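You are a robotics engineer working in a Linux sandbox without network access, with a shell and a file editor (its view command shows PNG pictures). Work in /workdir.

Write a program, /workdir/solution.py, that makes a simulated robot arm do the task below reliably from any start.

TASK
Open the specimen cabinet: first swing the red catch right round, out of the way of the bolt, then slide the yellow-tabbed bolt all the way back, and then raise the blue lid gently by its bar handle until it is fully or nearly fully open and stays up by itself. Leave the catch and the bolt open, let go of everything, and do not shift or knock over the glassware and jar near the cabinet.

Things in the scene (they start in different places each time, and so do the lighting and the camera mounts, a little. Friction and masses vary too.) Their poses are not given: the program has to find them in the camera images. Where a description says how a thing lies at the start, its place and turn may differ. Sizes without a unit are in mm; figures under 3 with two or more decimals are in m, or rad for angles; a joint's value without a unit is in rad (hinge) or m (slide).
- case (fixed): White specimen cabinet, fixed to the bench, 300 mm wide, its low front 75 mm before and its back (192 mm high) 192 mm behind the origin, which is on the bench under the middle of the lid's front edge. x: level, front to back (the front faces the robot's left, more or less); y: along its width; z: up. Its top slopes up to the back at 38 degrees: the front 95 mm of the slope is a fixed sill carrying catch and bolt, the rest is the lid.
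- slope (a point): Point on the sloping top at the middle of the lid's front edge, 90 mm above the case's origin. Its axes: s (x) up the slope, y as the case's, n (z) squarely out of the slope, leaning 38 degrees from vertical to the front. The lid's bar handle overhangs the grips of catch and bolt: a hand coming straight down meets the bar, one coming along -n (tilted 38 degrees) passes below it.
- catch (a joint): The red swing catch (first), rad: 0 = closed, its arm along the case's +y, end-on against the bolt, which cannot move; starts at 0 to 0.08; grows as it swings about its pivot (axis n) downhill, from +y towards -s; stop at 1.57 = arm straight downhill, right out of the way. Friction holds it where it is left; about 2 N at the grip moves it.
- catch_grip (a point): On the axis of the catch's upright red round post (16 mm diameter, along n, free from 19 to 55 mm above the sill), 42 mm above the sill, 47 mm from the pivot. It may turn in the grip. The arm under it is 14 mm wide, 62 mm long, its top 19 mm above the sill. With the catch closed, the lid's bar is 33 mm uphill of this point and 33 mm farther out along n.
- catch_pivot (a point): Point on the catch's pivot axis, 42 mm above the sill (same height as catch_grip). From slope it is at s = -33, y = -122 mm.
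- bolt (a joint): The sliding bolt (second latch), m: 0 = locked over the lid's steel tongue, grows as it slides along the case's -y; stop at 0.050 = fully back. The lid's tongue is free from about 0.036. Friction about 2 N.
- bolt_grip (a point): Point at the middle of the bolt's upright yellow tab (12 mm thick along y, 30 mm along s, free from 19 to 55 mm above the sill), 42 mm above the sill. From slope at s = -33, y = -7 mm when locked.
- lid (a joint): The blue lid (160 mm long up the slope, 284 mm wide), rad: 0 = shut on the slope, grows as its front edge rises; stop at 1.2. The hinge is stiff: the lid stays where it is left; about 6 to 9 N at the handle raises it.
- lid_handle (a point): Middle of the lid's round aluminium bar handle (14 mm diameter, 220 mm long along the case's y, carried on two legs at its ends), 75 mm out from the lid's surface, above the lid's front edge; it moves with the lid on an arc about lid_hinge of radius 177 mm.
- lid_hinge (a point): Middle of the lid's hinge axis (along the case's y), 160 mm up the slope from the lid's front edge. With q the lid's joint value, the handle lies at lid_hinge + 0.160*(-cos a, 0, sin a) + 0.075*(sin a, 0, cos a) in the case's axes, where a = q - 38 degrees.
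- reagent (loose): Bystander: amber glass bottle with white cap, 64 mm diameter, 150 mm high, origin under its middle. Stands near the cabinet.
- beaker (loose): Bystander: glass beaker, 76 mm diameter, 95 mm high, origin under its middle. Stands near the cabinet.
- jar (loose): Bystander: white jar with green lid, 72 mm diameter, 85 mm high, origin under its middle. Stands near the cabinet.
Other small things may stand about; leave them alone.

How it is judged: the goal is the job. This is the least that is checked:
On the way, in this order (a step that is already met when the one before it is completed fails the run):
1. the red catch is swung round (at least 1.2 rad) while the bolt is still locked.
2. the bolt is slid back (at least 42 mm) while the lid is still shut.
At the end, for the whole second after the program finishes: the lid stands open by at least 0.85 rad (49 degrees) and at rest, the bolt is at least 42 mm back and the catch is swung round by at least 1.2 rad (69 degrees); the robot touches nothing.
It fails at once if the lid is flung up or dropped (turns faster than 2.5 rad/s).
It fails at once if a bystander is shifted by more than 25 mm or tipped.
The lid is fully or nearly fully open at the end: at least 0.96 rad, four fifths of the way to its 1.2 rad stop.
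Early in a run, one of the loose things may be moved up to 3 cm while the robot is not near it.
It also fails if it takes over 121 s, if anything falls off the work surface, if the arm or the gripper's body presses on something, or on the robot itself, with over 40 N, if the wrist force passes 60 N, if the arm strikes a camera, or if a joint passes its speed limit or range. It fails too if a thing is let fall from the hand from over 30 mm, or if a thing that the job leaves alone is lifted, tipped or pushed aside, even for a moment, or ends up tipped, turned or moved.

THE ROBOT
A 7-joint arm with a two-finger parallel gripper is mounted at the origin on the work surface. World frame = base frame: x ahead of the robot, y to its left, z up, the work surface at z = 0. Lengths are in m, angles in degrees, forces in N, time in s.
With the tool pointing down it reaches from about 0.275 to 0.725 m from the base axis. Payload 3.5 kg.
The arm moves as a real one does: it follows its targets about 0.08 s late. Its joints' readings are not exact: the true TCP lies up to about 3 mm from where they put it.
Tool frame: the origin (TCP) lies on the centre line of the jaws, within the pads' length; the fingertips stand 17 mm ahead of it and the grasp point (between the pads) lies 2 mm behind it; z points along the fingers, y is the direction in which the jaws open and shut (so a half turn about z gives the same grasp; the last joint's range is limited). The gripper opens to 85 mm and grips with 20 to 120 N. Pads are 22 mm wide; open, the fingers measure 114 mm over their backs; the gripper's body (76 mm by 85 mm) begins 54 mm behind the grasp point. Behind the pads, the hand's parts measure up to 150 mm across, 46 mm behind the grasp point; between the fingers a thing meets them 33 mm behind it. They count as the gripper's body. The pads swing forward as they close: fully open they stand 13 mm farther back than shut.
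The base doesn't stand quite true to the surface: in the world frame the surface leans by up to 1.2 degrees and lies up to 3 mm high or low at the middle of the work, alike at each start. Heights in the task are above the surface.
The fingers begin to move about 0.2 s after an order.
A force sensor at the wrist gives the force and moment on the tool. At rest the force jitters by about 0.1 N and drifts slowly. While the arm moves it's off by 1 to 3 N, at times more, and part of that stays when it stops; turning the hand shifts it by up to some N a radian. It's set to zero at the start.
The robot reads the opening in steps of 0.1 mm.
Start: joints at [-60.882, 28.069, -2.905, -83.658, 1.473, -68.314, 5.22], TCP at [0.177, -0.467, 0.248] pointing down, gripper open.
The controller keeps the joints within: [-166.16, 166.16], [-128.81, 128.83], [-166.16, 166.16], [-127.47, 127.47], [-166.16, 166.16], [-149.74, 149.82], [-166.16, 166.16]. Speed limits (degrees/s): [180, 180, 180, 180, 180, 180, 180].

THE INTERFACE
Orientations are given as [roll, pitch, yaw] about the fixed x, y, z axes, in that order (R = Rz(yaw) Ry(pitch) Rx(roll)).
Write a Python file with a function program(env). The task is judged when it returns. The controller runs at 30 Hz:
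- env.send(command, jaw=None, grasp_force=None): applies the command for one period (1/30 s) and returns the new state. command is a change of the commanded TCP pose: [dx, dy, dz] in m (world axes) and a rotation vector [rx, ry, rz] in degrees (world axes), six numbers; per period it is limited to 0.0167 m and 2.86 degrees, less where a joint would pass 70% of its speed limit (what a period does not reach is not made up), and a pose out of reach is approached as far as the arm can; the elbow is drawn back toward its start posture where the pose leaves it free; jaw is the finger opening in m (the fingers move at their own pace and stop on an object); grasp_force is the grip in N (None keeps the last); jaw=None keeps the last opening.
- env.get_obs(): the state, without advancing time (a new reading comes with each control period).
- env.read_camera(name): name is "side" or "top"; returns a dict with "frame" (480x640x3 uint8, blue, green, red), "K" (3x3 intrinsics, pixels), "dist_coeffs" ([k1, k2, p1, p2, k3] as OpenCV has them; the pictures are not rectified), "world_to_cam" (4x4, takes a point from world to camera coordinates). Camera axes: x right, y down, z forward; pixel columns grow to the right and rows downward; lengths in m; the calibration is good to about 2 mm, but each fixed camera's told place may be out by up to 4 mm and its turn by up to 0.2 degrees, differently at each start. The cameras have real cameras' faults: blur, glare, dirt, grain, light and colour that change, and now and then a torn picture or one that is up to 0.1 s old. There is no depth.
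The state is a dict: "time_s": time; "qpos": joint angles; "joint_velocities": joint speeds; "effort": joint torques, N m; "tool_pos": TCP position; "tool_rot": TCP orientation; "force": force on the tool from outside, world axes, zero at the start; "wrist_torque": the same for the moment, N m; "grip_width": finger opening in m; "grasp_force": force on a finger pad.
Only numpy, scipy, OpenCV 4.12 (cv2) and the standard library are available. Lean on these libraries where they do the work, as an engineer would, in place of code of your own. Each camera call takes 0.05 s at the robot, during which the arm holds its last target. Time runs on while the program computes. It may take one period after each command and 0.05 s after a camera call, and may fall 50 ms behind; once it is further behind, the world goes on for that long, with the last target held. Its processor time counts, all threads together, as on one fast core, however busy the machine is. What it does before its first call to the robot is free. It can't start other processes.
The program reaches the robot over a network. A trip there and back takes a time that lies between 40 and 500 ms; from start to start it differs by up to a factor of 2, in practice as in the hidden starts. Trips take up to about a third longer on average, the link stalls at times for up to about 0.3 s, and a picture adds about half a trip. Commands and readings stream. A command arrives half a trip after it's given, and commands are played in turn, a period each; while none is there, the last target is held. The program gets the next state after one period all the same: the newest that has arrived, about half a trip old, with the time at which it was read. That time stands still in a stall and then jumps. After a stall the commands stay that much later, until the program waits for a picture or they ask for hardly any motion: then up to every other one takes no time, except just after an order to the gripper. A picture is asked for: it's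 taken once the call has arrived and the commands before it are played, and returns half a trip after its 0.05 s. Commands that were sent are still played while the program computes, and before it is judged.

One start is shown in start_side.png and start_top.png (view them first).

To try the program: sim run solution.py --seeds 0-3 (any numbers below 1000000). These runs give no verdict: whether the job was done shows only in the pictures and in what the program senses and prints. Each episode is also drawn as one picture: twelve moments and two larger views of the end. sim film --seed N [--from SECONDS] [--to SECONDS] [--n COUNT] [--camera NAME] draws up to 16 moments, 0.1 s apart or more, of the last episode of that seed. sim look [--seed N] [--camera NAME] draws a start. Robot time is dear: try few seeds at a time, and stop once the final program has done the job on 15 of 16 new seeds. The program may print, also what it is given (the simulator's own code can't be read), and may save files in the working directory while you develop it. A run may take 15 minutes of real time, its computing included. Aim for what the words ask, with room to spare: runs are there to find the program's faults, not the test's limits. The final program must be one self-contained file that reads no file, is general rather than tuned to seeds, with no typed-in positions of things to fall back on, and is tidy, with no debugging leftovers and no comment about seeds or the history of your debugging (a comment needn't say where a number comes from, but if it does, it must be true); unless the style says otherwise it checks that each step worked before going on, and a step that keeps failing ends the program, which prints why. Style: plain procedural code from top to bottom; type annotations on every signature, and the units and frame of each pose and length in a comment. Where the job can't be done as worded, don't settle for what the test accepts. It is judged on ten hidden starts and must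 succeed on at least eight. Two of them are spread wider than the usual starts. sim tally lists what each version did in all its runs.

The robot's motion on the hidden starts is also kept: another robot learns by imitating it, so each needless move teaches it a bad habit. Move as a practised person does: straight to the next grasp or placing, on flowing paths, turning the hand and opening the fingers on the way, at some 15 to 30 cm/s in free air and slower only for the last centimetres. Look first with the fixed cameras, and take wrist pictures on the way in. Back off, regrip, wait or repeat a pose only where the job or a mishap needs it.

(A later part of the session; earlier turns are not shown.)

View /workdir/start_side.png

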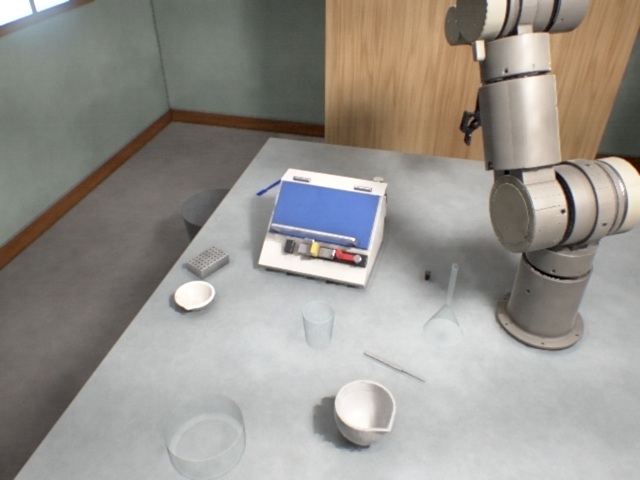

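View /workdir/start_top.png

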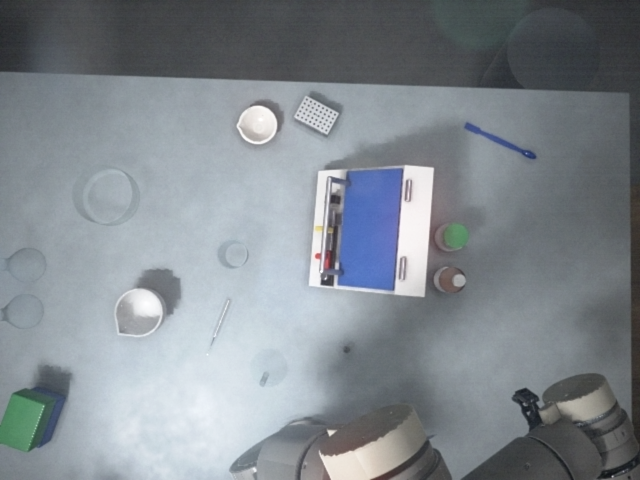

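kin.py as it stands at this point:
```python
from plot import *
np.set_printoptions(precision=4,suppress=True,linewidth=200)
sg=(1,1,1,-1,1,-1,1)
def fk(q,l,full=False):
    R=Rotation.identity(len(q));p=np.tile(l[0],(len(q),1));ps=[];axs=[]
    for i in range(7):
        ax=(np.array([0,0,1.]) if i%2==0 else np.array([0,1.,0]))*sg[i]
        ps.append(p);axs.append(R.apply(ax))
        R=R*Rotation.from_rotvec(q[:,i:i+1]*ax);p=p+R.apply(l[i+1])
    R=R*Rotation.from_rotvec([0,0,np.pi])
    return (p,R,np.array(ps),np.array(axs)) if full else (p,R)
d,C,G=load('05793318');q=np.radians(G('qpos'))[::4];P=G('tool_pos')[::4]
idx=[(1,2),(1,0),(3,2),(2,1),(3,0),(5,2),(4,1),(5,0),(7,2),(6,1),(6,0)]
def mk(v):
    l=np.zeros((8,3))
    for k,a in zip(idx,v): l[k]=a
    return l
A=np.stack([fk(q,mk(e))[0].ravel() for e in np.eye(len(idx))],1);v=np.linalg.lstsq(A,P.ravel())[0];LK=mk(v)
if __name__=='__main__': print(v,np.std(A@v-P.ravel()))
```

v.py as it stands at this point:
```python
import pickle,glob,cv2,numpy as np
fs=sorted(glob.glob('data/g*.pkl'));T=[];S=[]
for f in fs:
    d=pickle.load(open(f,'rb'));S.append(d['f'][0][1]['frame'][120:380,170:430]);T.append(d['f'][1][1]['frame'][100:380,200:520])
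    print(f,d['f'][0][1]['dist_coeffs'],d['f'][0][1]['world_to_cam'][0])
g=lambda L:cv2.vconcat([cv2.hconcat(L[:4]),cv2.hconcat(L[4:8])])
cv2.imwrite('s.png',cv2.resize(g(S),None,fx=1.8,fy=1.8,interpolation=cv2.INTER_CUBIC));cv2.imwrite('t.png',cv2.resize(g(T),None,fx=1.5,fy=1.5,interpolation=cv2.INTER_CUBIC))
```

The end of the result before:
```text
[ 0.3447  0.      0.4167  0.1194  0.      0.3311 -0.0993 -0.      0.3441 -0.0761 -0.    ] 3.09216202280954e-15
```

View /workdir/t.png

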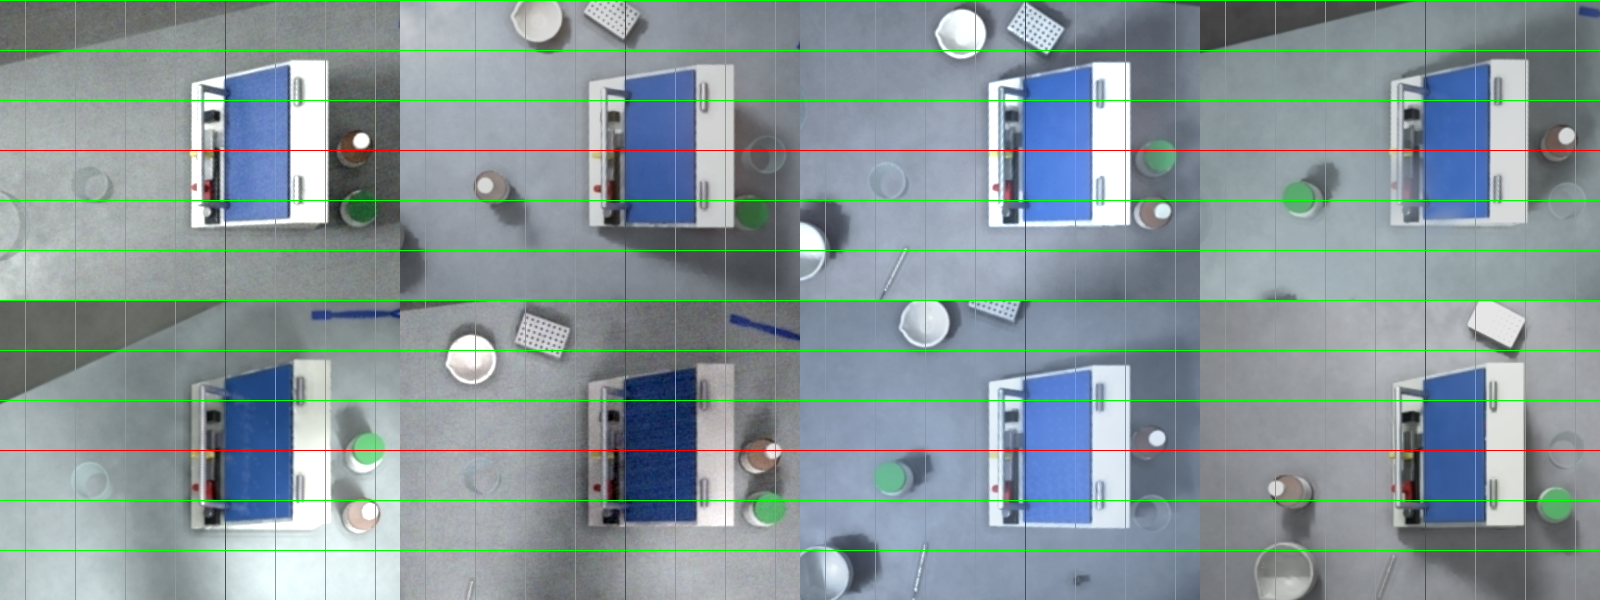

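```bash
cd /workdir; cat > ik.py <<'E'
from kin import *
Q0=np.radians([-60.882, 28.069, -2.905, -83.658, 1.473, -68.314, 5.22])
def ikstep(q,p,R,pull=.02,it=2):
    for k in range(it):
        P,Rq,ps,ax=fk(q[None],LK,True);ps=ps[:,0];ax=ax[:,0]
        J=np.r_[np.cross(ax,P[0]-ps).T,ax.T];e=np.r_[p-P[0],(R*Rq[0].inv()).as_rotvec()]
        Ji=J.T@np.linalg.inv(J@J.T+1e-5*np.eye(6))
        q=q+Ji@e+(np.eye(7)-Ji@J)@(Q0-q)*(pull if k==0 else 0)
    return q,np.linalg.norm(e[:3])
if __name__=='__main__':
    print(fk(Q0[None],LK)[0],fk(Q0[None],LK)[1].as_euler('xyz',degrees=True))
    p=fk(Q0[None],LK)[0][0];R=fk(Q0[None],LK)[1][0]
    for pull in(0,.01,.03):
        q=Q0.copy();pp=p.copy();RR=R;out=[]
        for i,c in enumerate(C):
            pp=pp+c[:3];RR=Rotation.from_rotvec(c[3:],degrees=True)*RR;q,e=ikstep(q,pp,RR,pull);out.append(q)
        print(pull,np.degrees(out)[[170,385,638,815]].round(0).tolist())
    for x,y,yaw in [(x,y,w) for x in(.53,.62,.72) for y in(-.16,0,.16) for w in(-72,-98,-122)]:
        Rc=Rotation.from_euler('z',yaw,degrees=True);q=Q0.copy();o=[]
        hand=lambda t,s:Rc*Rotation.from_euler('YXZ',[-t,0,s],degrees=True)*Rotation.from_euler('x',np.pi)
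        a=np.r_[Rc.inv().apply(p-[x,y,0]),0,-69-yaw]
        for b in [np.r_[on_slope(-.036,-.075,.047),38,0],np.r_[on_slope(-.081,-.122,.047),30,0],np.r_[on_slope(-.036,-.007,.047),38,0],np.r_[on_slope(0,-.05,.075),38,90],np.r_[.02,-.05,.33,10,90],np.r_[.02,-.05,.33,-28,90]]:
            for u in np.linspace(0,1,40): c=a+(b-a)*u;q,e=ikstep(q,Rc.apply(c[:3])+[x,y,0],hand(*c[3:]),.02)
            a=b;o.append((int(np.degrees(q[3])),int(np.degrees(q[5])),int(np.degrees(q[6]))))
        print(x,y,yaw,o)
E
python3 ik.py
```

```text
[[ 0.1775 -0.4674  0.2483]] [[-179.9981    0.0041  -69.2103]]
0 [[30.0, 51.0, -8.0, -97.0, -40.0, -53.0, 137.0], [25.0, 55.0, -3.0, -83.0, -40.0, -60.0, 132.0], [15.0, 43.0, 11.0, -97.0, -51.0, -65.0, 49.0], [-13.0, 26.0, 24.0, -74.0, -20.0, -82.0, 4.0]]
0.01 [[35.0, 54.0, -16.0, -93.0, -32.0, -50.0, 132.0], [38.0, 70.0, -32.0, -70.0, -8.0, -55.0, 111.0], [31.0, 52.0, -13.0, -87.0, -33.0, -57.0, 36.0], [-8.0, 28.0, 16.0, -71.0, -17.0, -81.0, 2.0]]
0.03 [[42.0, 62.0, -28.0, -88.0, -16.0, -47.0, 120.0], [40.0, 73.0, -38.0, -67.0, -0.0, -56.0, 106.0], [25.0, 48.0, -4.0, -91.0, -40.0, -59.0, 41.0], [-13.0, 26.0, 24.0, -75.0, -20.0, -82.0, 5.0]]
0.53 -0.16 -72 [(-108, -17, 86), (-113, -16, 67), (-92, -29, 73), (-108, -22, 11), (-78, -72, -26), (-49, -110, -32)]
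0.53 -0.16 -98 [(-89, -49, 119), (-95, -43, 111), (-72, -56, 109), (-90, -56, 37), (-78, -78, 3), (-67, -93, -17)]
0.53 -0.16 -122 [(-66, -76, 136), (-73, -68, 135), (-50, -83, 130), (-68, -82, 51), (-74, -84, 28), (-80, -78, -1)]
0.53 0 -72 [(-102, -36, 116), (-106, -31, 101), (-84, -44, 100), (-101, -43, 32), (-83, -74, -5), (-67, -97, -23)]
0.53 0 -98 [(-81, -66, 137), (-86, -58, 134), (-64, -72, 128), (-82, -73, 51), (-82, -80, 23), (-82, -81, -7)]
0.53 0 -122 [(-55, -91, 150), (-61, -81, 151), (-39, -97, 144), (-58, -96, 63), (-76, -86, 47), (-93, -66, 12)]
0.53 0.16 -72 [(-95, -63, 146), (-99, -51, 141), (-74, -66, 131), (-91, -69, 52), (-83, -80, 16), (-76, -86, -9)]
0.53 0.16 -98 [(-63, -88, 152), (-68, -77, 151), (-43, -94, 141), (-62, -93, 61), (-76, -86, 42), (-89, -70, 9)]
0.53 0.16 -122 [(-24, -116, 162), (-35, -102, 167), (-28, -128, 163), (-46, -120, 84), (-74, -92, 70), (-100, -54, 36)]
0.62 -0.16 -72 [(-94, -25, 91), (-100, -23, 76), (-77, -36, 82), (-94, -32, 14), (-62, -80, -22), (-22, -129, -18)]
0.62 -0.16 -98 [(-72, -59, 119), (-80, -52, 115), (-53, -68, 114), (-73, -67, 35), (-60, -86, 6), (-49, -99, -6)]
0.62 -0.16 -122 [(-39, -92, 135), (-52, -81, 137), (-20, -111, 132), (-49, -101, 53), (-57, -94, 33), (-68, -79, 9)]
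0.62 0 -72 [(-88, -42, 113), (-94, -37, 103), (-69, -51, 103), (-88, -51, 30), (-67, -81, -5), (-46, -106, -14)]
0.62 0 -98 [(-62, -76, 133), (-70, -67, 132), (-41, -85, 126), (-62, -83, 45), (-63, -88, 22), (-66, -85, 1)]
0.62 0 -122 [(-16, -113, 144), (-36, -96, 151), (-33, -129, 146), (-21, -119, 54), (-57, -95, 47), (-80, -68, 20)]
0.62 0.16 -72 [(-76, -66, 132), (-83, -56, 129), (-54, -73, 122), (-74, -73, 41), (-63, -87, 12), (-56, -95, -2)]
0.62 0.16 -98 [(-36, -101, 142), (-48, -87, 145), (-24, -123, 132), (5, -122, 32), (32, -138, 11), (54, -145, 7)]
0.62 0.16 -122 [(-52, -134, 180), (-1792, 1548, -43), (-2971, -859, 1223), (-3974, 3100, -2110), (-4010, 3003, -1984), (-4047, 2995, -2004)]
0.72 -0.16 -72 [(-76, -36, 96), (-84, -32, 85), (-57, -48, 90), (-76, -46, 14), (-29, -99, -21), (-1093, 858, 1925)]
0.72 -0.16 -98 [(-46, -76, 117), (-59, -65, 117), (-17, -98, 112), (-50, -87, 34), (-25, -108, 6), (-27, -117, 10)]
0.72 -0.16 -122 [(-38, -134, 143), (-41, -114, 149), (703, 609, 1582), (236, -1352, -3901), (-6443, 1327, -320), (-6433, 1307, -322)]
0.72 0 -72 [(-70, -53, 111), (-78, -45, 105), (-48, -64, 105), (-69, -62, 25), (-38, -97, -6), (-40, -131, 10)]
0.72 0 -98 [(-27, -95, 125), (-46, -81, 130), (-52, -121, 135), (-47, -113, 46), (-41, -106, 26), (-46, -94, 13)]
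0.72 0 -122 [(-85, -133, 184), (1462, 1210, -417), (-3240, -128, 2465), (-5979, 813, 1559), (5672, 5274, 1917), (6179, 5974, 607)]
0.72 0.16 -72 [(-52, -75, 122), (-64, -64, 121), (-14, -95, 110), (-49, -84, 31), (-26, -107, 5), (-28, -119, 10)]
0.72 0.16 -98 [(-105, -152, 171), (-20, -118, 135), (4388, 839, 1128), (11060, 2646, 5169), (11135, 2651, 5233), (11112, 2631, 5193)]
0.72 0.16 -122 [(48, -168, 110), (-5411, 2609, -3253), (-5712, 2367, 1012), (-7843, 948, 4525), (-9885, 1492, 3471), (-11080, 1155, 2690)]
```

```bash
cd /workdir; cat > solution.py <<'E'
"""Open the specimen cabinet: swing the catch, slide the bolt, raise the lid.

The cabinet is found by fitting the outline of its blue lid in both fixed cameras. Each of the
three parts is then gripped, led along its known track and let go.

Lengths are in m, angles in rad, forces in N and times in s, unless a comment says otherwise.
Frames:
  world  the robot's base frame.
  case   origin on the bench under the middle of the lid's front edge; x to the back, y along
         the width (away from the robot), z up.
  slope  origin at the middle of the lid's front edge; s up the slope, y as the case's, n out of it.
A hand pose is [x, y, z, tilt, lean, spin] in the case frame: the TCP's place, then turns that start
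from pointing down with the jaws along y. Tilt takes the wrist to the cabinet's front, lean takes it
to -y, and spin turns the hand about its own axis.
"""
from types import SimpleNamespace
from typing import Any, Callable

import cv2
import numpy as np
from scipy.interpolate import BSpline
from scipy.ndimage import gaussian_filter1d, map_coordinates
from scipy.optimize import least_squares
from scipy.spatial.transform import Rotation

# The cabinet.
SLOPE = np.radians(38.0)
S_AXIS = np.array([np.cos(SLOPE), 0.0, np.sin(SLOPE)])    # unit vectors, case frame
Y_AXIS = np.array([0.0, 1.0, 0.0])
N_AXIS = np.array([-np.sin(SLOPE), 0.0, np.cos(SLOPE)])
SLOPE_ORIGIN = np.array([0.0, 0.0, 0.090])                # m, case frame
DECK_HEIGHT = 0.192                                       # m, case z of the flat white top
LID_LENGTH, LID_WIDTH = 0.160, 0.284                      # m, along s and y
BLUE_LENGTH, BLUE_HEIGHT = 0.157, 0.004                   # m, s and n of the blue face's upper edge
LATCH_S = -0.033                                          # m, slope s of catch pivot and bolt
PIVOT_Y, CATCH_RADIUS = -0.122, 0.047                     # m, slope y of the pivot; pivot to post
TAB_Y = -0.007                                            # m, slope y of the locked bolt's tab
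BAR_HEIGHT = 0.075                                        # m, slope n of the shut lid's bar

# The robot.
PERIOD = 1.0 / 30.0                                       # s
START_TCP = np.array([0.177, -0.467, 0.248])              # m, world: the target held at the start
SHOULDER = np.array([0.0, 0.0, 0.345])                    # m, world
HAND_LENGTH = 0.344                                       # m, from the TCP back to the wrist
EASY_REACH = 0.72                                         # m, shoulder to wrist, elbow still bent
FINGER_DELAY = 0.2                                        # s, from an order until the fingers move

# The way of working.
OPENING = 0.042                                           # m, between the pads when not gripping
PLAY = 0.003                                              # m, added to the opening to let a part turn
LATCH_GRIP_N = 0.046                                      # m, slope n of the TCP at post and tab
WORK_TILT = np.radians(32.0)                              # rad, hand's tilt from catch to bar
MAX_LEAN = np.radians(20.0)                               # rad
FREE_SPEED, END_SPEED = 0.28, 0.03                        # m/s, in free air and on arriving
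TURN_SPEED = np.radians(75.0)                             # rad/s
FREE_FORCE, WORK_FORCE = 18.0, 42.0                       # N, wrist force that stops a move
ATTEMPTS = 3


class StepFailed(Exception):
    """A step kept failing; the message says why."""


def on_slope(s: Any, y: Any, n: Any) -> np.ndarray:
    """Case-frame point(s), m, for slope coordinates in m (numbers or columns)."""
    return SLOPE_ORIGIN + s * S_AXIS + y * Y_AXIS + n * N_AXIS


# ---------------------------------------------------------------- finding the cabinet

def case_rotation(case: np.ndarray) -> Rotation:
    """Case-to-world rotation. case is [x, y, z (m, world), yaw, bench lean about world x, y (rad)]."""
    return Rotation.from_rotvec([case[4], case[5], 0.0]) * Rotation.from_rotvec([0.0, 0.0, case[3]])


def project(view: dict, case: np.ndarray, points: np.ndarray) -> np.ndarray:
    """Pixels at which case-frame points (m) appear in a camera view."""
    world = case_rotation(case).apply(points) + case[:3]
    seen = world @ view["world_to_cam"][:3, :3].T + view["world_to_cam"][:3, 3]
    return cv2.projectPoints(seen, np.zeros(3), np.zeros(3), view["K"], view["dist_coeffs"])[0][:, 0]


def back_project(view: dict, pixels: np.ndarray, heights: np.ndarray) -> np.ndarray:
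    """World x, y (m) at which the rays through pixels reach their world heights (m)."""
    flat = cv2.undistortPoints(pixels.astype(float), view["K"], view["dist_coeffs"])[:, 0]
    camera = np.linalg.inv(view["world_to_cam"])
    rays = np.c_[flat, np.ones(len(flat))] @ camera[:3, :3].T
    return camera[:2, 3] + rays[:, :2] * ((heights - camera[2, 3]) / rays[:, 2])[:, None]


def blueness(frame: np.ndarray) -> np.ndarray:
    """How blue each pixel is, from -1 to 1, nearly independent of the exposure."""
    smooth = cv2.GaussianBlur(frame.astype(np.float32), (0, 0), 1.0)
    return (smooth[..., 0] - smooth[..., 2]) / (smooth[..., 0] + smooth[..., 2] + 10.0)


def guess_cases(view: dict) -> list[tuple[float, np.ndarray]]:
    """For each large blue patch: how far it is from the lid's size (m), and the case pose it implies."""
    blue = cv2.morphologyEx(blueness(view["frame"]), cv2.MORPH_OPEN, np.ones((7, 7), np.uint8))
    depth = LID_LENGTH * np.cos(SLOPE)                    # m, the lid along case x
    middle = on_slope(LID_LENGTH / 2, 0.0, 0.0)[2]        # m, height of the lid's middle
    guesses = []
    for level in np.median(blue) + np.array([0.08, 0.12, 0.17, 0.23, 0.30]):
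        mask = (blue > level).astype(np.uint8)
        for contour in cv2.findContours(mask, cv2.RETR_EXTERNAL, cv2.CHAIN_APPROX_NONE)[0]:
            if cv2.contourArea(contour) < 1500:           # pixels
                continue
            heights = np.full(len(contour), middle)
            for _ in range(5):                            # lay the outline on the slope it implies
                outline = back_project(view, contour, heights).astype(np.float32)
                centre, sides, angle = cv2.minAreaRect(outline)
                yaw = np.radians(angle if sides[0] < sides[1] else angle + 90.0)
                if np.sin(yaw) > 0:                       # the front faces the robot's left
                    yaw -= np.pi
                back = np.array([np.cos(yaw), np.sin(yaw)])
                heights = middle + np.clip((outline - centre) @ back, -0.07, 0.07) * np.tan(SLOPE)
            misfit = (abs(min(sides) - depth) + abs(max(sides) - LID_WIDTH)
                      + abs(cv2.contourArea(outline) / LID_WIDTH - depth))
            guesses.append((misfit, np.r_[centre - back * depth / 2, 0.0, yaw, 0.0, 0.0]))
    return guesses


def lid_outline(camera: str) -> tuple[np.ndarray, np.ndarray]:
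    """Points (m, case) on the lid's edges that the handle and tongue leave in view, and outward axes."""
    rows = [(BLUE_LENGTH, y, 1, 0) for y in np.linspace(-0.134, 0.134, 40)]
    rows += [(s, side * LID_WIDTH / 2, 0, side) for side in (-1, 1) for s in np.linspace(0.025, 0.15, 20)]
    if camera == "top":
        rows += [(0.0, y, -1, 0) for y in np.r_[np.linspace(-0.09, -0.02, 12), np.linspace(0.05, 0.09, 8)]]
    s, y, out_s, out_y = np.array(rows).T[:, :, None]
    return on_slope(s, y, BLUE_HEIGHT), out_s * S_AXIS + out_y * Y_AXIS


def find_edges(camera: str, view: dict, case: np.ndarray, reach: float) -> SimpleNamespace:
    """Search within reach (pixels) across the lid's expected outline for where the blue ends."""
    points, outward = lid_outline(camera)
    pixels = project(view, case, points)
    along = project(view, case, points + 0.001 * np.cross(N_AXIS, outward)) - pixels
    normals = np.c_[-along[:, 1], along[:, 0]] / np.linalg.norm(along, axis=1)[:, None]

    frame = view["frame"].astype(np.float32)
    deck = np.array([[x, y, DECK_HEIGHT] for x in (0.14, 0.175) for y in np.linspace(-0.13, 0.13, 9)])
    deck_pixels = project(view, case, deck).T[::-1]
    blue, red = (frame[..., c] / (np.median(map_coordinates(frame[..., c], deck_pixels, order=0)) + 1.0)
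                 for c in (0, 2))                         # balanced on the cabinet's white top
    chroma = cv2.GaussianBlur(blue - red, (0, 0), 1.0)

    offsets = np.arange(-reach, reach + 0.05, 0.1)        # pixels
    inner, outer = (map_coordinates(chroma, (pixels + (offsets + side)[:, None, None] * normals).T[::-1], order=1)
                    for side in (-1.0, 1.0))
    peak, strength = (inner - outer).argmax(axis=1), (inner - outer).max(axis=1)
    clear = (peak > 0) & (peak < len(offsets) - 1) & (strength > max(0.35 * np.median(strength), 0.02))
    found = pixels + offsets[peak][:, None] * normals
    return SimpleNamespace(view=view, points=points[clear], pixels=found[clear], normals=normals[clear],
                           sought=len(points))


def edge_errors(unknowns: np.ndarray, edges: list[SimpleNamespace]) -> list[np.ndarray]:
    """Per view, the outline's distance (pixels) from each edge point.

    unknowns is the case pose, then for each view its shift right and down and the swell of the
    blue patch (pixels): these take up the camera's calibration error and its blur.
    """
    return [((project(edge.view, unknowns[:6], edge.points) + slack[:2] - edge.pixels) * edge.normals).sum(axis=1)
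            + slack[2] for edge, slack in zip(edges, unknowns[6:].reshape(-1, 3))]


def fit_cost(unknowns: np.ndarray, edges: list[SimpleNamespace]) -> np.ndarray:
    """Outlier-tolerant edge errors, then the departures from a true bench and true cameras."""
    errors = np.concatenate(edge_errors(unknowns, edges)) / 0.5
    return np.r_[np.sign(errors) * np.sqrt(np.log1p(errors ** 2)), unknowns[2] / 0.003, unknowns[4:6] / 0.01,
                 unknowns[6:] / np.tile([1.3, 1.3, 0.7], len(edges))]


def fit_case(views: dict, guess: np.ndarray) -> tuple[np.ndarray, float]:
    """The case pose that fits the views, and the share of the outline confirmed in the worst view."""
    unknowns = np.r_[guess, np.zeros(3 * len(views))]
    scale = np.r_[[0.002] * 3, [0.01] * 3, np.ones(3 * len(views))]
    for reach in (8.0, 3.5):                              # pixels
        edges = [find_edges(camera, view, unknowns[:6], reach) for camera, view in views.items()]
        if min(len(edge.points) for edge in edges) < 20:
            return guess, 0.0
        unknowns = least_squares(fit_cost, unknowns, x_scale=scale, method="lm", args=(edges,)).x
    shares = [np.sum(np.abs(errors) < 1.0) / edge.sought for errors, edge in zip(edge_errors(unknowns, edges), edges)]
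    return unknowns[:6], min(shares)


def find_cabinet(env: Any) -> np.ndarray:
    """The case pose (see case_rotation), from both cameras or, if they keep disagreeing, from one."""
    for attempt in range(ATTEMPTS + 1):
        views = {camera: env.read_camera(camera) for camera in ("top", "side")}
        guesses = [guess for view in views.values() for guess in guess_cases(view)]
        if not guesses:
            continue
        guess = min(guesses, key=lambda scored: scored[0])[1]
        choices = [views] if attempt < ATTEMPTS - 1 else [views, {"top": views["top"]}, {"side": views["side"]}]
        for chosen in choices:
            case, share = fit_case(chosen, guess)
            if share > 0.65:
                return case
    raise StepFailed("the cabinet's blue lid could not be made out in the pictures")


# ---------------------------------------------------------------- moving the arm

def hand_rotation(pose: np.ndarray) -> Rotation:
    """Tool-to-case rotation of a hand pose."""
    return Rotation.from_euler("YXZ", pose[3:] * [-1, 1, 1]) * Rotation.from_euler("x", np.pi)


def start_arm(env: Any, case: np.ndarray) -> SimpleNamespace:
    """The arm's record: newest state, commanded hand pose, and what touch adds to the seen case."""
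    state = env.get_obs()
    to_world = case_rotation(case)
    down = Rotation.from_euler("z", state["tool_rot"][2], degrees=True)
    angles = (to_world.inv() * down).as_euler("YXZ") * [-1, 1, 1]
    return SimpleNamespace(env=env, state=state, to_world=to_world,
                           origin=case[:3],               # m, world
                           pose=np.r_[to_world.inv().apply(START_TCP - case[:3]), angles],
                           felt=np.zeros(6))              # m, case: offset added to hand poses


def measured_tcp(arm: SimpleNamespace) -> np.ndarray:
    """The TCP's newest reading, m, case frame."""
    return arm.to_world.inv().apply(arm.state["tool_pos"] - arm.origin)


def send(arm: SimpleNamespace, pose: np.ndarray, jaw: float | None = None, grip: float | None = None) -> None:
    """Command a hand pose for one period, with a finger opening (m) and grip (N) if given."""
    step = arm.to_world.apply(pose[:3] - arm.pose[:3])
    turn = arm.to_world.apply((hand_rotation(pose) * hand_rotation(arm.pose).inv()).as_rotvec(degrees=True))
    arm.state = arm.env.send(np.r_[step, turn], jaw=jaw, grasp_force=grip)
    arm.pose = pose


def timed(path: np.ndarray, speed: float) -> np.ndarray:
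    """One hand pose per period along a finely sampled path, at up to speed (m/s), easing in and out."""
    steps = np.diff(path, axis=0)
    lengths = np.linalg.norm(steps[:, :3], axis=1)        # m
    done = np.cumsum(lengths)
    speeds = np.minimum(speed, END_SPEED + np.minimum(8.0 * done, 4.0 * (done[-1] - done)))
    durations = np.maximum(lengths / speeds, np.linalg.norm(steps[:, 3:], axis=1) / TURN_SPEED)
    times = np.r_[0.0, np.cumsum(durations + 1e-6)]
    ticks = np.arange(-4 * PERIOD, times[-1] + 5 * PERIOD, PERIOD)
    poses = np.column_stack([np.interp(ticks, times, column) for column in path.T])
    return gaussian_filter1d(poses, 2.0, axis=0, mode="nearest", radius=4)


def rounded(corners: list[np.ndarray]) -> np.ndarray:
    """A finely sampled path from the first hand pose to the last that rounds off those between."""
    knots = np.r_[0.0, 0.0, np.linspace(0.0, 1.0, len(corners) - 1), 1.0, 1.0]
    return BSpline(knots, np.array(corners), 2)(np.linspace(0.0, 1.0, 400))


def backed(pose: np.ndarray, distance: float) -> np.ndarray:
    """The hand pose drawn back by distance (m) in the direction of its tilt."""
    return pose + distance * np.array([-np.sin(pose[3]), 0.0, np.cos(pose[3]), 0.0, 0.0, 0.0])


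def pressed(arm: SimpleNamespace, limit: float) -> bool:
    """Whether the wrist force is over limit (N)."""
    return bool(np.linalg.norm(arm.state["force"]) > limit)


def yield_to_force(arm: SimpleNamespace) -> None:
    """Bring the target back to where the hand was stopped."""
    for pose in timed(np.linspace(arm.pose, np.r_[measured_tcp(arm), arm.pose[3:]], 50), FREE_SPEED)[3:]:
        send(arm, pose)


def wait_for(arm: SimpleNamespace, condition: Callable[[], bool], limit: float = 2.0) -> bool:
    """Hold still until the readings, which come late, meet condition, for at most limit (s)."""
    for _ in range(round(limit / PERIOD)):
        if condition():
            return True
        send(arm, arm.pose)
    return False


def needed_lean(arm: SimpleNamespace, poses: list[np.ndarray]) -> float:
    """The least lean (rad) that keeps the wrist within easy reach at all these hand poses."""
    for lean in np.linspace(0.0, MAX_LEAN, 21):
        wrists = [pose[:3] - hand_rotation(np.r_[pose[:4], lean, 0.0]).apply([0.0, 0.0, HAND_LENGTH])
                  for pose in poses]                      # m, case
        if np.linalg.norm(arm.to_world.apply(wrists) + arm.origin - SHOULDER, axis=1).max() <= EASY_REACH:
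            break
    return lean


# ---------------------------------------------------------------- the three parts

def catch_pose(angle: float, lean: float) -> np.ndarray:
    """Hand pose on the red post with the catch at angle (rad); clear of the bar, the hand stands up."""
    place = on_slope(LATCH_S - CATCH_RADIUS * np.sin(angle), PIVOT_Y + CATCH_RADIUS * np.cos(angle),
                     LATCH_GRIP_N + 0.015 * lean)         # leaning lowers one fingertip
    return np.r_[place, SLOPE + (WORK_TILT - SLOPE) * np.sin(angle) ** 2, lean, 0.0]


def bolt_pose(travel: float, lean: float) -> np.ndarray:
    """Hand pose on the yellow tab, a little downhill of its middle, with the bolt back by travel (m)."""
    return np.r_[on_slope(LATCH_S - 0.006, TAB_Y - travel, LATCH_GRIP_N + 0.015 * lean), WORK_TILT, lean, 0.0]


def lid_pose(angle: float, lean: float) -> np.ndarray:
    """Hand pose on the bar with the lid open by angle (rad); the hand turns part of the way with it."""
    spoke = Rotation.from_euler("y", angle).apply(BAR_HEIGHT * N_AXIS - LID_LENGTH * S_AXIS)  # m, case
    return np.r_[on_slope(LID_LENGTH, -0.015, 0.0) + spoke, WORK_TILT - 0.6 * angle, lean, np.pi / 2]


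# start, aim, enough and loosen are joint values (rad, or m for the bolt). The latches are aimed just
# past their stops, which the arm's give takes up. Beyond loosen, a pad pushes and the part turns freely.
# thickness (m) is across the jaws, grip in N, speed in m/s; clearance (m) is how far back from its
# grasp the hand comes in.
CATCH = SimpleNamespace(name="catch", pose=catch_pose, start=0.05, aim=1.65, enough=1.48, loosen=0.5,
                        thickness=0.016, grip=20.0, speed=0.08, clearance=0.055)
BOLT = SimpleNamespace(name="bolt", pose=bolt_pose, start=0.0, aim=0.052, enough=0.047, loosen=np.inf,
                       thickness=0.012, grip=20.0, speed=0.08, clearance=0.055)
LID = SimpleNamespace(name="lid", pose=lid_pose, start=0.0, aim=1.18, enough=1.12, loosen=np.inf,
                      thickness=0.014, grip=30.0, speed=0.13, clearance=0.050)


def path_to(arm: SimpleNamespace, goal: np.ndarray, clearance: float) -> np.ndarray:
    """A path to a grasp, coming in from clearance (m) back: over the cabinet, or out of the last grasp."""
    if np.linalg.norm(goal[:3] - arm.pose[:3]) > 0.25:
        front = backed(goal, 0.15)
        over = (arm.pose + front) / 2
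        over[2] = DECK_HEIGHT + 0.13                      # m, case
        return rounded([arm.pose, over, front, backed(goal, clearance), goal])
    return rounded([arm.pose, backed(arm.pose, 0.02), backed(arm.pose, 0.06),
                    backed(goal, clearance), backed(goal, 0.015), goal])


def grasp(arm: SimpleNamespace, part: SimpleNamespace, goal: np.ndarray) -> str:
    """Go to the hand pose goal and grip the part. Returns what went wrong, or "" if nothing did."""
    poses = timed(path_to(arm, goal, part.clearance), FREE_SPEED)
    closing = len(poses) - round(FINGER_DELAY / 2 / PERIOD)
    for index, pose in enumerate(poses):
        send(arm, pose, OPENING if index < closing else 0.0, part.grip)
        if arm.state["grasp_force"] < 1.0 and arm.state["grip_width"] > OPENING - 0.002 and pressed(arm, FREE_FORCE):
            push = arm.to_world.inv().apply(arm.state["force"])
            arm.felt[:3] += 0.004 * push / np.linalg.norm(push)
            yield_to_force(arm)
            return "the hand met something on its way in"

    if not wait_for(arm, lambda: arm.state["grip_width"] < part.thickness / 2
                    or arm.state["grasp_force"] > 0.7 * part.grip):
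        return "the fingers did not close"
    for _ in range(3):                                    # the grip draws the hand onto the part's middle
        send(arm, arm.pose)
    if not -0.004 < arm.state["grip_width"] - part.thickness < 0.003 + 0.035 * goal[4]:
        return f"the fingers closed to {1000 * arm.state['grip_width']:.1f} mm"
    across = hand_rotation(goal).apply([0.0, 1.0, 0.0])
    arm.felt[:3] += across * (across @ (measured_tcp(arm) - goal[:3]))
    return ""


def lead(arm: SimpleNamespace, part: SimpleNamespace, value: float, lean: float) -> tuple[float, str]:
    """Lead the gripped part on from its joint value. Returns the value reached and what went wrong."""
    values = np.linspace(value, part.aim, 200)
    track = np.array([part.pose(each, lean) for each in values]) + arm.felt
    held_width = arm.state["grip_width"]                  # m

    def value_at(place: np.ndarray) -> float:
        """The joint value that goes with a TCP place (m, case)."""
        return values[np.linalg.norm(track[:, :3] - place, axis=1).argmin()]

    def slipped() -> bool:
        """Whether the fingers have shut on nothing."""
        return arm.state["grip_width"] < part.thickness / 2

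    easing = np.clip(1.0 - np.linspace(0.0, 6.0, len(track)), 0.0, 1.0)[:, None]
    for pose in timed(track + easing * (arm.pose - track[0]), part.speed):
        send(arm, pose, held_width + PLAY if value_at(pose[:3]) > max(part.loosen, values[20]) else None)
        if slipped():
            return value, "it slipped from the fingers"
        value = value_at(measured_tcp(arm))
        if pressed(arm, WORK_FORCE):
            yield_to_force(arm)
            return value, "" if value >= part.enough else f"it jammed at {value:.3f}"

    wait_for(arm, lambda: slipped() or value_at(measured_tcp(arm)) >= part.enough)
    if slipped():
        return value, "it slipped from the fingers"
    value = value_at(measured_tcp(arm))
    return value, "" if value >= part.enough else f"it stopped at {value:.3f}"


def let_go(arm: SimpleNamespace) -> None:
    """Open the fingers, staying until they have begun to part."""
    for _ in range(round(FINGER_DELAY / PERIOD)):
        send(arm, arm.pose, OPENING)


def withdraw(arm: SimpleNamespace) -> None:
    """Draw the open hand back from the last grasp and check that it is free."""
    for pose in timed(np.linspace(arm.pose, backed(arm.pose, 0.06), 100), FREE_SPEED):
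        send(arm, pose)
    if not wait_for(arm, lambda: arm.state["grip_width"] > OPENING - 0.003 and not pressed(arm, 8.0)
                    and np.linalg.norm(measured_tcp(arm) - arm.pose[:3]) < 0.02):
        raise StepFailed("the hand did not come free")


def open_part(arm: SimpleNamespace, part: SimpleNamespace) -> None:
    """Grip a part, lead it to its open end and let go, trying again from where a mishap left it."""
    lean = needed_lean(arm, [part.pose(part.start, 0.0), part.pose(part.aim, 0.0)])
    value = part.start
    for _ in range(ATTEMPTS):
        trouble = grasp(arm, part, part.pose(value, lean) + arm.felt)
        if not trouble:
            value, trouble = lead(arm, part, value, lean)
        let_go(arm)
        if not trouble:
            print(f"{part.name}: open")
            return
        print(f"{part.name}: {trouble}")
    withdraw(arm)
    raise StepFailed(f"the {part.name} did not open in {ATTEMPTS} attempts: {trouble}")


def program(env: Any) -> None:
    """Find the cabinet, open catch, bolt and lid in turn, and take the hand away."""
    try:
        arm = start_arm(env, find_cabinet(env))
        for part in (CATCH, BOLT, LID):
            open_part(arm, part)
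        withdraw(arm)
    except StepFailed as failure:
        print(f"Stopped: {failure}")
E
cat > mock.py <<'E'
import solution as so, pickle,glob,time,sys
from ik import *
for f in sorted(glob.glob('data/g*.pkl')):
    d=pickle.load(open(f,'rb'));v=dict(d['f'][:2]);t=time.time()
    gs={n:min(so.guess_cases(c),key=lambda s:s[0]) for n,c in v.items()};c,sh=so.fit_case(v,gs['top'][1]);t=time.time()-t
    c2,s2=so.fit_case({'side':v['side']},gs['side'][1]);c3,s3=so.fit_case({'top':v['top']},gs['top'][1])
    print(c,'%.2f %.2fs'%(sh,t),'side',round(gs['side'][0],3),((c2-c)[:4]*1e3).round(1),round(s2,2),'top',((c3-c)[:4]*1e3).round(1),round(s3,2))
class Env:
    def __init__(s):
        s.q=Q0.copy();p,R=fk(Q0[None],LK);s.p=so.START_TCP.copy();s.R=R[0];s.w=.085;s.k=0;s.Q=[];s.E=[];s.P=[];s.c=[];s.j=.085
    def get_obs(s): return dict(tool_pos=s.p,tool_rot=s.R.as_euler('xyz',degrees=True),force=np.zeros(3),grip_width=s.w,grasp_force=30*(s.j==0))
    def send(s,c,jaw=None,grasp_force=None):
        s.p=s.p+c[:3];s.R=Rotation.from_rotvec(c[3:],degrees=True)*s.R;s.q,e=ikstep(s.q,s.p,s.R,.004)
        if jaw is not None: s.j=jaw
        s.w=max(s.j,.014);s.Q.append(s.q);s.E.append(e);s.P.append((s.p,s.R,s.w));s.c.append(c);return s.get_obs()
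def boxpts(x,y0,y1,z0,z1):
    g=np.array(np.meshgrid(np.linspace(-x,x,5),np.linspace(y0,y1,5),np.linspace(z0,z1,6))).reshape(3,-1).T;return np.r_[g,g*[1,-1,1]]
def clear(env,case):
    out=[];Rc=so.case_rotation(case)
    for p,R,w in env.P:
        h=w/2;pad=boxpts(.011,h,h+.008,-.02,.017);link=np.r_[boxpts(.0135,h+.005,h+.02,-.048,-.02),boxpts(.0195,.01,h+.012,-.056,-.03),boxpts(.038,0,.043,-.15,-.056)]
        P=Rc.inv().apply(R.apply(np.r_[pad,link])+p-case[:3]);Q=(P-so.SLOPE_ORIGIN)@np.c_[S,Y,N]
        bar=np.sqrt(Q[:,0]**2+(Q[:,2]-.075)**2+np.maximum(abs(Q[:,1])-.11,0)**2)-.007
        body=np.max([Q[:,2],P[:,2]-.192,P[:,0]-.192,abs(P[:,1])-.15],axis=0)
        out.append((bar.min(),body.min(),*((Rc.inv().apply(p-case[:3])-so.SLOPE_ORIGIN)@np.c_[S,Y,N])))
    return np.array(out)
import builtins;so.print=lambda *a:None
for r,az,rel in [(r,a,w) for r in(.52,.63,.70,.74) for a in(-18,18) for w in(-68,-90,-105,-113)]:
    case=np.r_[r*np.cos(np.radians(az)),r*np.sin(np.radians(az)),0,np.radians(az+rel),0,0];so.find_cabinet=lambda e:case
    env=Env();so.program(env);Q=np.degrees(env.Q);a=so.start_arm(Env(),case);c=np.array(env.c);cl=clear(env,case)
    k=np.where(np.array([p[2] for p in env.P])<.02)[0];k=k[np.r_[True,np.diff(k)>1]]
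    print(r,az,rel,'lean',[int(np.degrees(so.needed_lean(a,[p.pose(p.start,0),p.pose(p.aim,0)]))) for p in(so.CATCH,so.BOLT,so.LID)],'q4max %.0f q6 %.0f..%.0f q7max %.0f qd %.0f err %.4f T %.1f v %.2f w %.2f bar %.1f body %.1f'%(Q[:,3].max(),Q[:,5].min(),Q[:,5].max(),Q[:,6].max(),abs(np.diff(Q,axis=0)).max()*30,max(env.E),len(Q)/30,np.linalg.norm(c[:,:3],axis=1).max()*30,np.linalg.norm(c[:,3:],axis=1).max(),cl[:k[-1]-20,0].min()*1e3,cl[:k[0]-40,1].min()*1e3))
t=np.arange(len(c))/30
cv2.imwrite('s.png',cv2.vconcat([panel(t,np.clip(cl[:,:2]*1e3,-5,60),'bar, body'),panel(t,np.clip(cl[:,2:]*1e3,-130,200),'syn'),panel(t,np.c_[np.linalg.norm(c[:,:3],axis=1)*3e3,np.linalg.norm(c[:,3:],axis=1)*10],'speed'),panel(t,Q,'q')]))
E
python3 mock.py
```

View /workdir/s.png

```text
[ 0.7009  0.021   0.0006 -1.8027 -0.0066 -0.0093] 0.99 0.06s side 0.039 [ 0.8  2.7 -0.3 -8.7] 1.0 top [-2.2 -1.3  0.4 -0. ] 0.99
[ 0.6086 -0.0645  0.0003 -1.4404 -0.0032 -0.0084] 0.81 0.07s side 0.113 [ 0.9  3.2  0.4 -7.9] 0.78 top [-2.6 -1.1  0.3  0.3] 1.0
[ 0.6278 -0.0025  0.0008 -1.4439  0.0113 -0.0073] 1.00 0.06s side 0.084 [  1.2  -6.7  -0.6 -22.3] 1.0 top [-2.   1.6 -1.4  0.1] 1.0
[ 0.6681 -0.0116  0.0001 -1.8132  0.0047 -0.0075] 0.99 0.06s side 0.053 [-3.9  1.3  0.1 -8. ] 1.0 top [ 2.1  0.2 -0.3  0.3] 1.0
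[ 0.687  -0.109  -0.0022 -1.9972  0.0081 -0.0077] 0.72 0.06s side 0.08 [ 2.3 10.8  2.7  3.2] 0.85 top [-4.9 -2.7  1.6 -2.7] 1.0
[ 0.6281 -0.1392  0.0002 -1.6943 -0.0012 -0.0157] 0.93 0.06s side 0.119 [  1.2  -1.4  -0.1 -12.7] 0.92 top [-2.8  1.1 -0.  -2.2] 1.0
[ 0.5662 -0.0177 -0.001  -1.7016  0.0104 -0.0064] 0.99 0.05s side 0.034 [  0.6  -0.9   0.8 -10.7] 1.0 top [-1.8  1.  -0.3 -0.1] 1.0
[ 0.6172  0.1386  0.0008 -1.56    0.0027 -0.0076] 1.00 0.06s side 0.057 [ 2.  -2.3 -0.6 -7.2] 1.0 top [-2.2  0.7 -1.2  0.8] 1.0
0.52 -18 -68 lean [0, 0, 0] q4max -65 q6 -98..-36 q7max 164 qd 101 err 0.0003 T 13.5 v 0.28 w 2.50 bar 7.8 body 74.3
0.52 -18 -90 lean [0, 0, 0] q4max -68 q6 -93..-52 q7max 149 qd 91 err 0.0002 T 13.7 v 0.28 w 2.50 bar 7.8 body 63.6
0.52 -18 -105 lean [0, 0, 0] q4max -66 q6 -92..-64 q7max 149 qd 87 err 0.0002 T 13.8 v 0.28 w 2.50 bar 7.8 body 66.3
0.52 -18 -113 lean [0, 0, 0] q4max -55 q6 -100..-66 q7max 152 qd 86 err 0.0002 T 13.8 v 0.28 w 2.50 bar 7.8 body 66.9
0.52 18 -68 lean [0, 0, 0] q4max -77 q6 -96..-50 q7max 185 qd 248 err 0.0024 T 14.2 v 0.28 w 2.50 bar 7.8 body 125.8
0.52 18 -90 lean [0, 0, 0] q4max -78 q6 -93..-55 q7max 176 qd 83 err 0.0002 T 14.4 v 0.28 w 2.50 bar 7.8 body 77.7
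0.52 18 -105 lean [0, 0, 0] q4max -79 q6 -101..-57 q7max 173 qd 86 err 0.0002 T 14.5 v 0.28 w 2.50 bar 7.8 body 72.4
0.52 18 -113 lean [0, 0, 0] q4max -72 q6 -106..-58 q7max 172 qd 86 err 0.0002 T 14.6 v 0.28 w 2.50 bar 7.8 body 70.8
0.63 -18 -68 lean [0, 0, 2] q4max -35 q6 -111..-35 q7max 137 qd 85 err 0.0001 T 13.6 v 0.28 w 2.50 bar 7.7 body 100.3
0.63 -18 -90 lean [0, 0, 0] q4max -39 q6 -106..-61 q7max 137 qd 79 err 0.0002 T 13.8 v 0.28 w 2.50 bar 7.8 body 71.1
0.63 -18 -105 lean [0, 2, 0] q4max -33 q6 -108..-65 q7max 142 qd 82 err 0.0004 T 13.9 v 0.28 w 2.50 bar 7.7 body 68.5
0.63 -18 -113 lean [1, 8, 6] q4max -12 q6 -127..-66 q7max 151 qd 450 err 0.0127 T 13.9 v 0.28 w 2.50 bar 6.8 body 69.8
0.63 18 -68 lean [0, 0, 2] q4max -49 q6 -109..-51 q7max 163 qd 80 err 0.0002 T 14.5 v 0.28 w 2.50 bar 7.7 body 142.6
0.63 18 -90 lean [0, 0, 0] q4max -51 q6 -104..-55 q7max 159 qd 79 err 0.0002 T 14.6 v 0.28 w 2.50 bar 7.8 body 85.5
0.63 18 -105 lean [0, 2, 0] q4max -49 q6 -112..-58 q7max 159 qd 80 err 0.0005 T 14.8 v 0.28 w 2.50 bar 7.7 body 71.0
0.63 18 -113 lean [1, 8, 6] q4max -28 q6 -125..-59 q7max 159 qd 151 err 0.0023 T 14.8 v 0.28 w 2.50 bar 6.8 body 68.6
0.7 -18 -68 lean [0, 0, 14] q4max -35 q6 -100..-36 q7max 125 qd 75 err 0.0002 T 13.7 v 0.28 w 2.50 bar 6.7 body 117.6
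0.7 -18 -90 lean [0, 3, 8] q4max -30 q6 -103..-63 q7max 131 qd 73 err 0.0003 T 13.9 v 0.28 w 2.50 bar 7.0 body 77.0
0.7 -18 -105 lean [7, 14, 13] q4max -14 q6 -116..-64 q7max 145 qd 501 err 0.0092 T 14.0 v 0.28 w 2.50 bar 6.1 body 71.1
0.7 -18 -113 lean [14, 20, 19] q4max -9 q6 -127..-60 q7max 178 qd 534 err 0.0180 T 14.1 v 0.28 w 2.50 bar 3.3 body 72.8
0.7 18 -68 lean [0, 0, 14] q4max -47 q6 -98..-51 q7max 150 qd 70 err 0.0002 T 14.6 v 0.28 w 2.50 bar 6.7 body 151.3
0.7 18 -90 lean [0, 3, 8] q4max -42 q6 -103..-56 q7max 149 qd 75 err 0.0004 T 14.8 v 0.28 w 2.50 bar 7.0 body 95.4
0.7 18 -105 lean [7, 14, 13] q4max -34 q6 -114..-56 q7max 156 qd 123 err 0.0012 T 14.9 v 0.28 w 2.50 bar 6.1 body 72.6
0.7 18 -113 lean [14, 20, 19] q4max -27 q6 -120..-55 q7max 162 qd 311 err 0.0046 T 15.0 v 0.28 w 2.50 bar 3.3 body 66.5
0.74 -18 -68 lean [0, 0, 20] q4max -34 q6 -94..-26 q7max 120 qd 70 err 0.0003 T 13.8 v 0.28 w 2.50 bar 6.3 body 127.6
0.74 -18 -90 lean [0, 10, 14] q4max -23 q6 -104..-63 q7max 128 qd 104 err 0.0007 T 14.0 v 0.28 w 2.50 bar 6.2 body 78.3
0.74 -18 -105 lean [14, 20, 20] q4max -12 q6 -111..-62 q7max 148 qd 677 err 0.0073 T 14.1 v 0.28 w 2.50 bar 3.3 body 72.1
0.74 -18 -113 lean [20, 20, 20] q4max 5 q6 -139..-62 q7max 167 qd 1696 err 0.1102 T 14.1 v 0.28 w 2.50 bar 3.3 body 74.4
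0.74 18 -68 lean [0, 0, 20] q4max -46 q6 -92..-43 q7max 143 qd 69 err 0.0003 T 14.7 v 0.28 w 2.50 bar 6.3 body 154.9
0.74 18 -90 lean [0, 10, 14] q4max -41 q6 -108..-56 q7max 143 qd 92 err 0.0007 T 14.9 v 0.28 w 2.50 bar 6.2 body 98.7
0.74 18 -105 lean [14, 20, 20] q4max -32 q6 -110..-55 q7max 157 qd 132 err 0.0016 T 15.0 v 0.28 w 2.50 bar 3.3 body 74.8
0.74 18 -113 lean [20, 20, 20] q4max 12 q6 -141..-54 q7max 173 qd 2682 err 0.0371 T 15.1 v 0.28 w 2.50 bar 3.3 body 64.3
```

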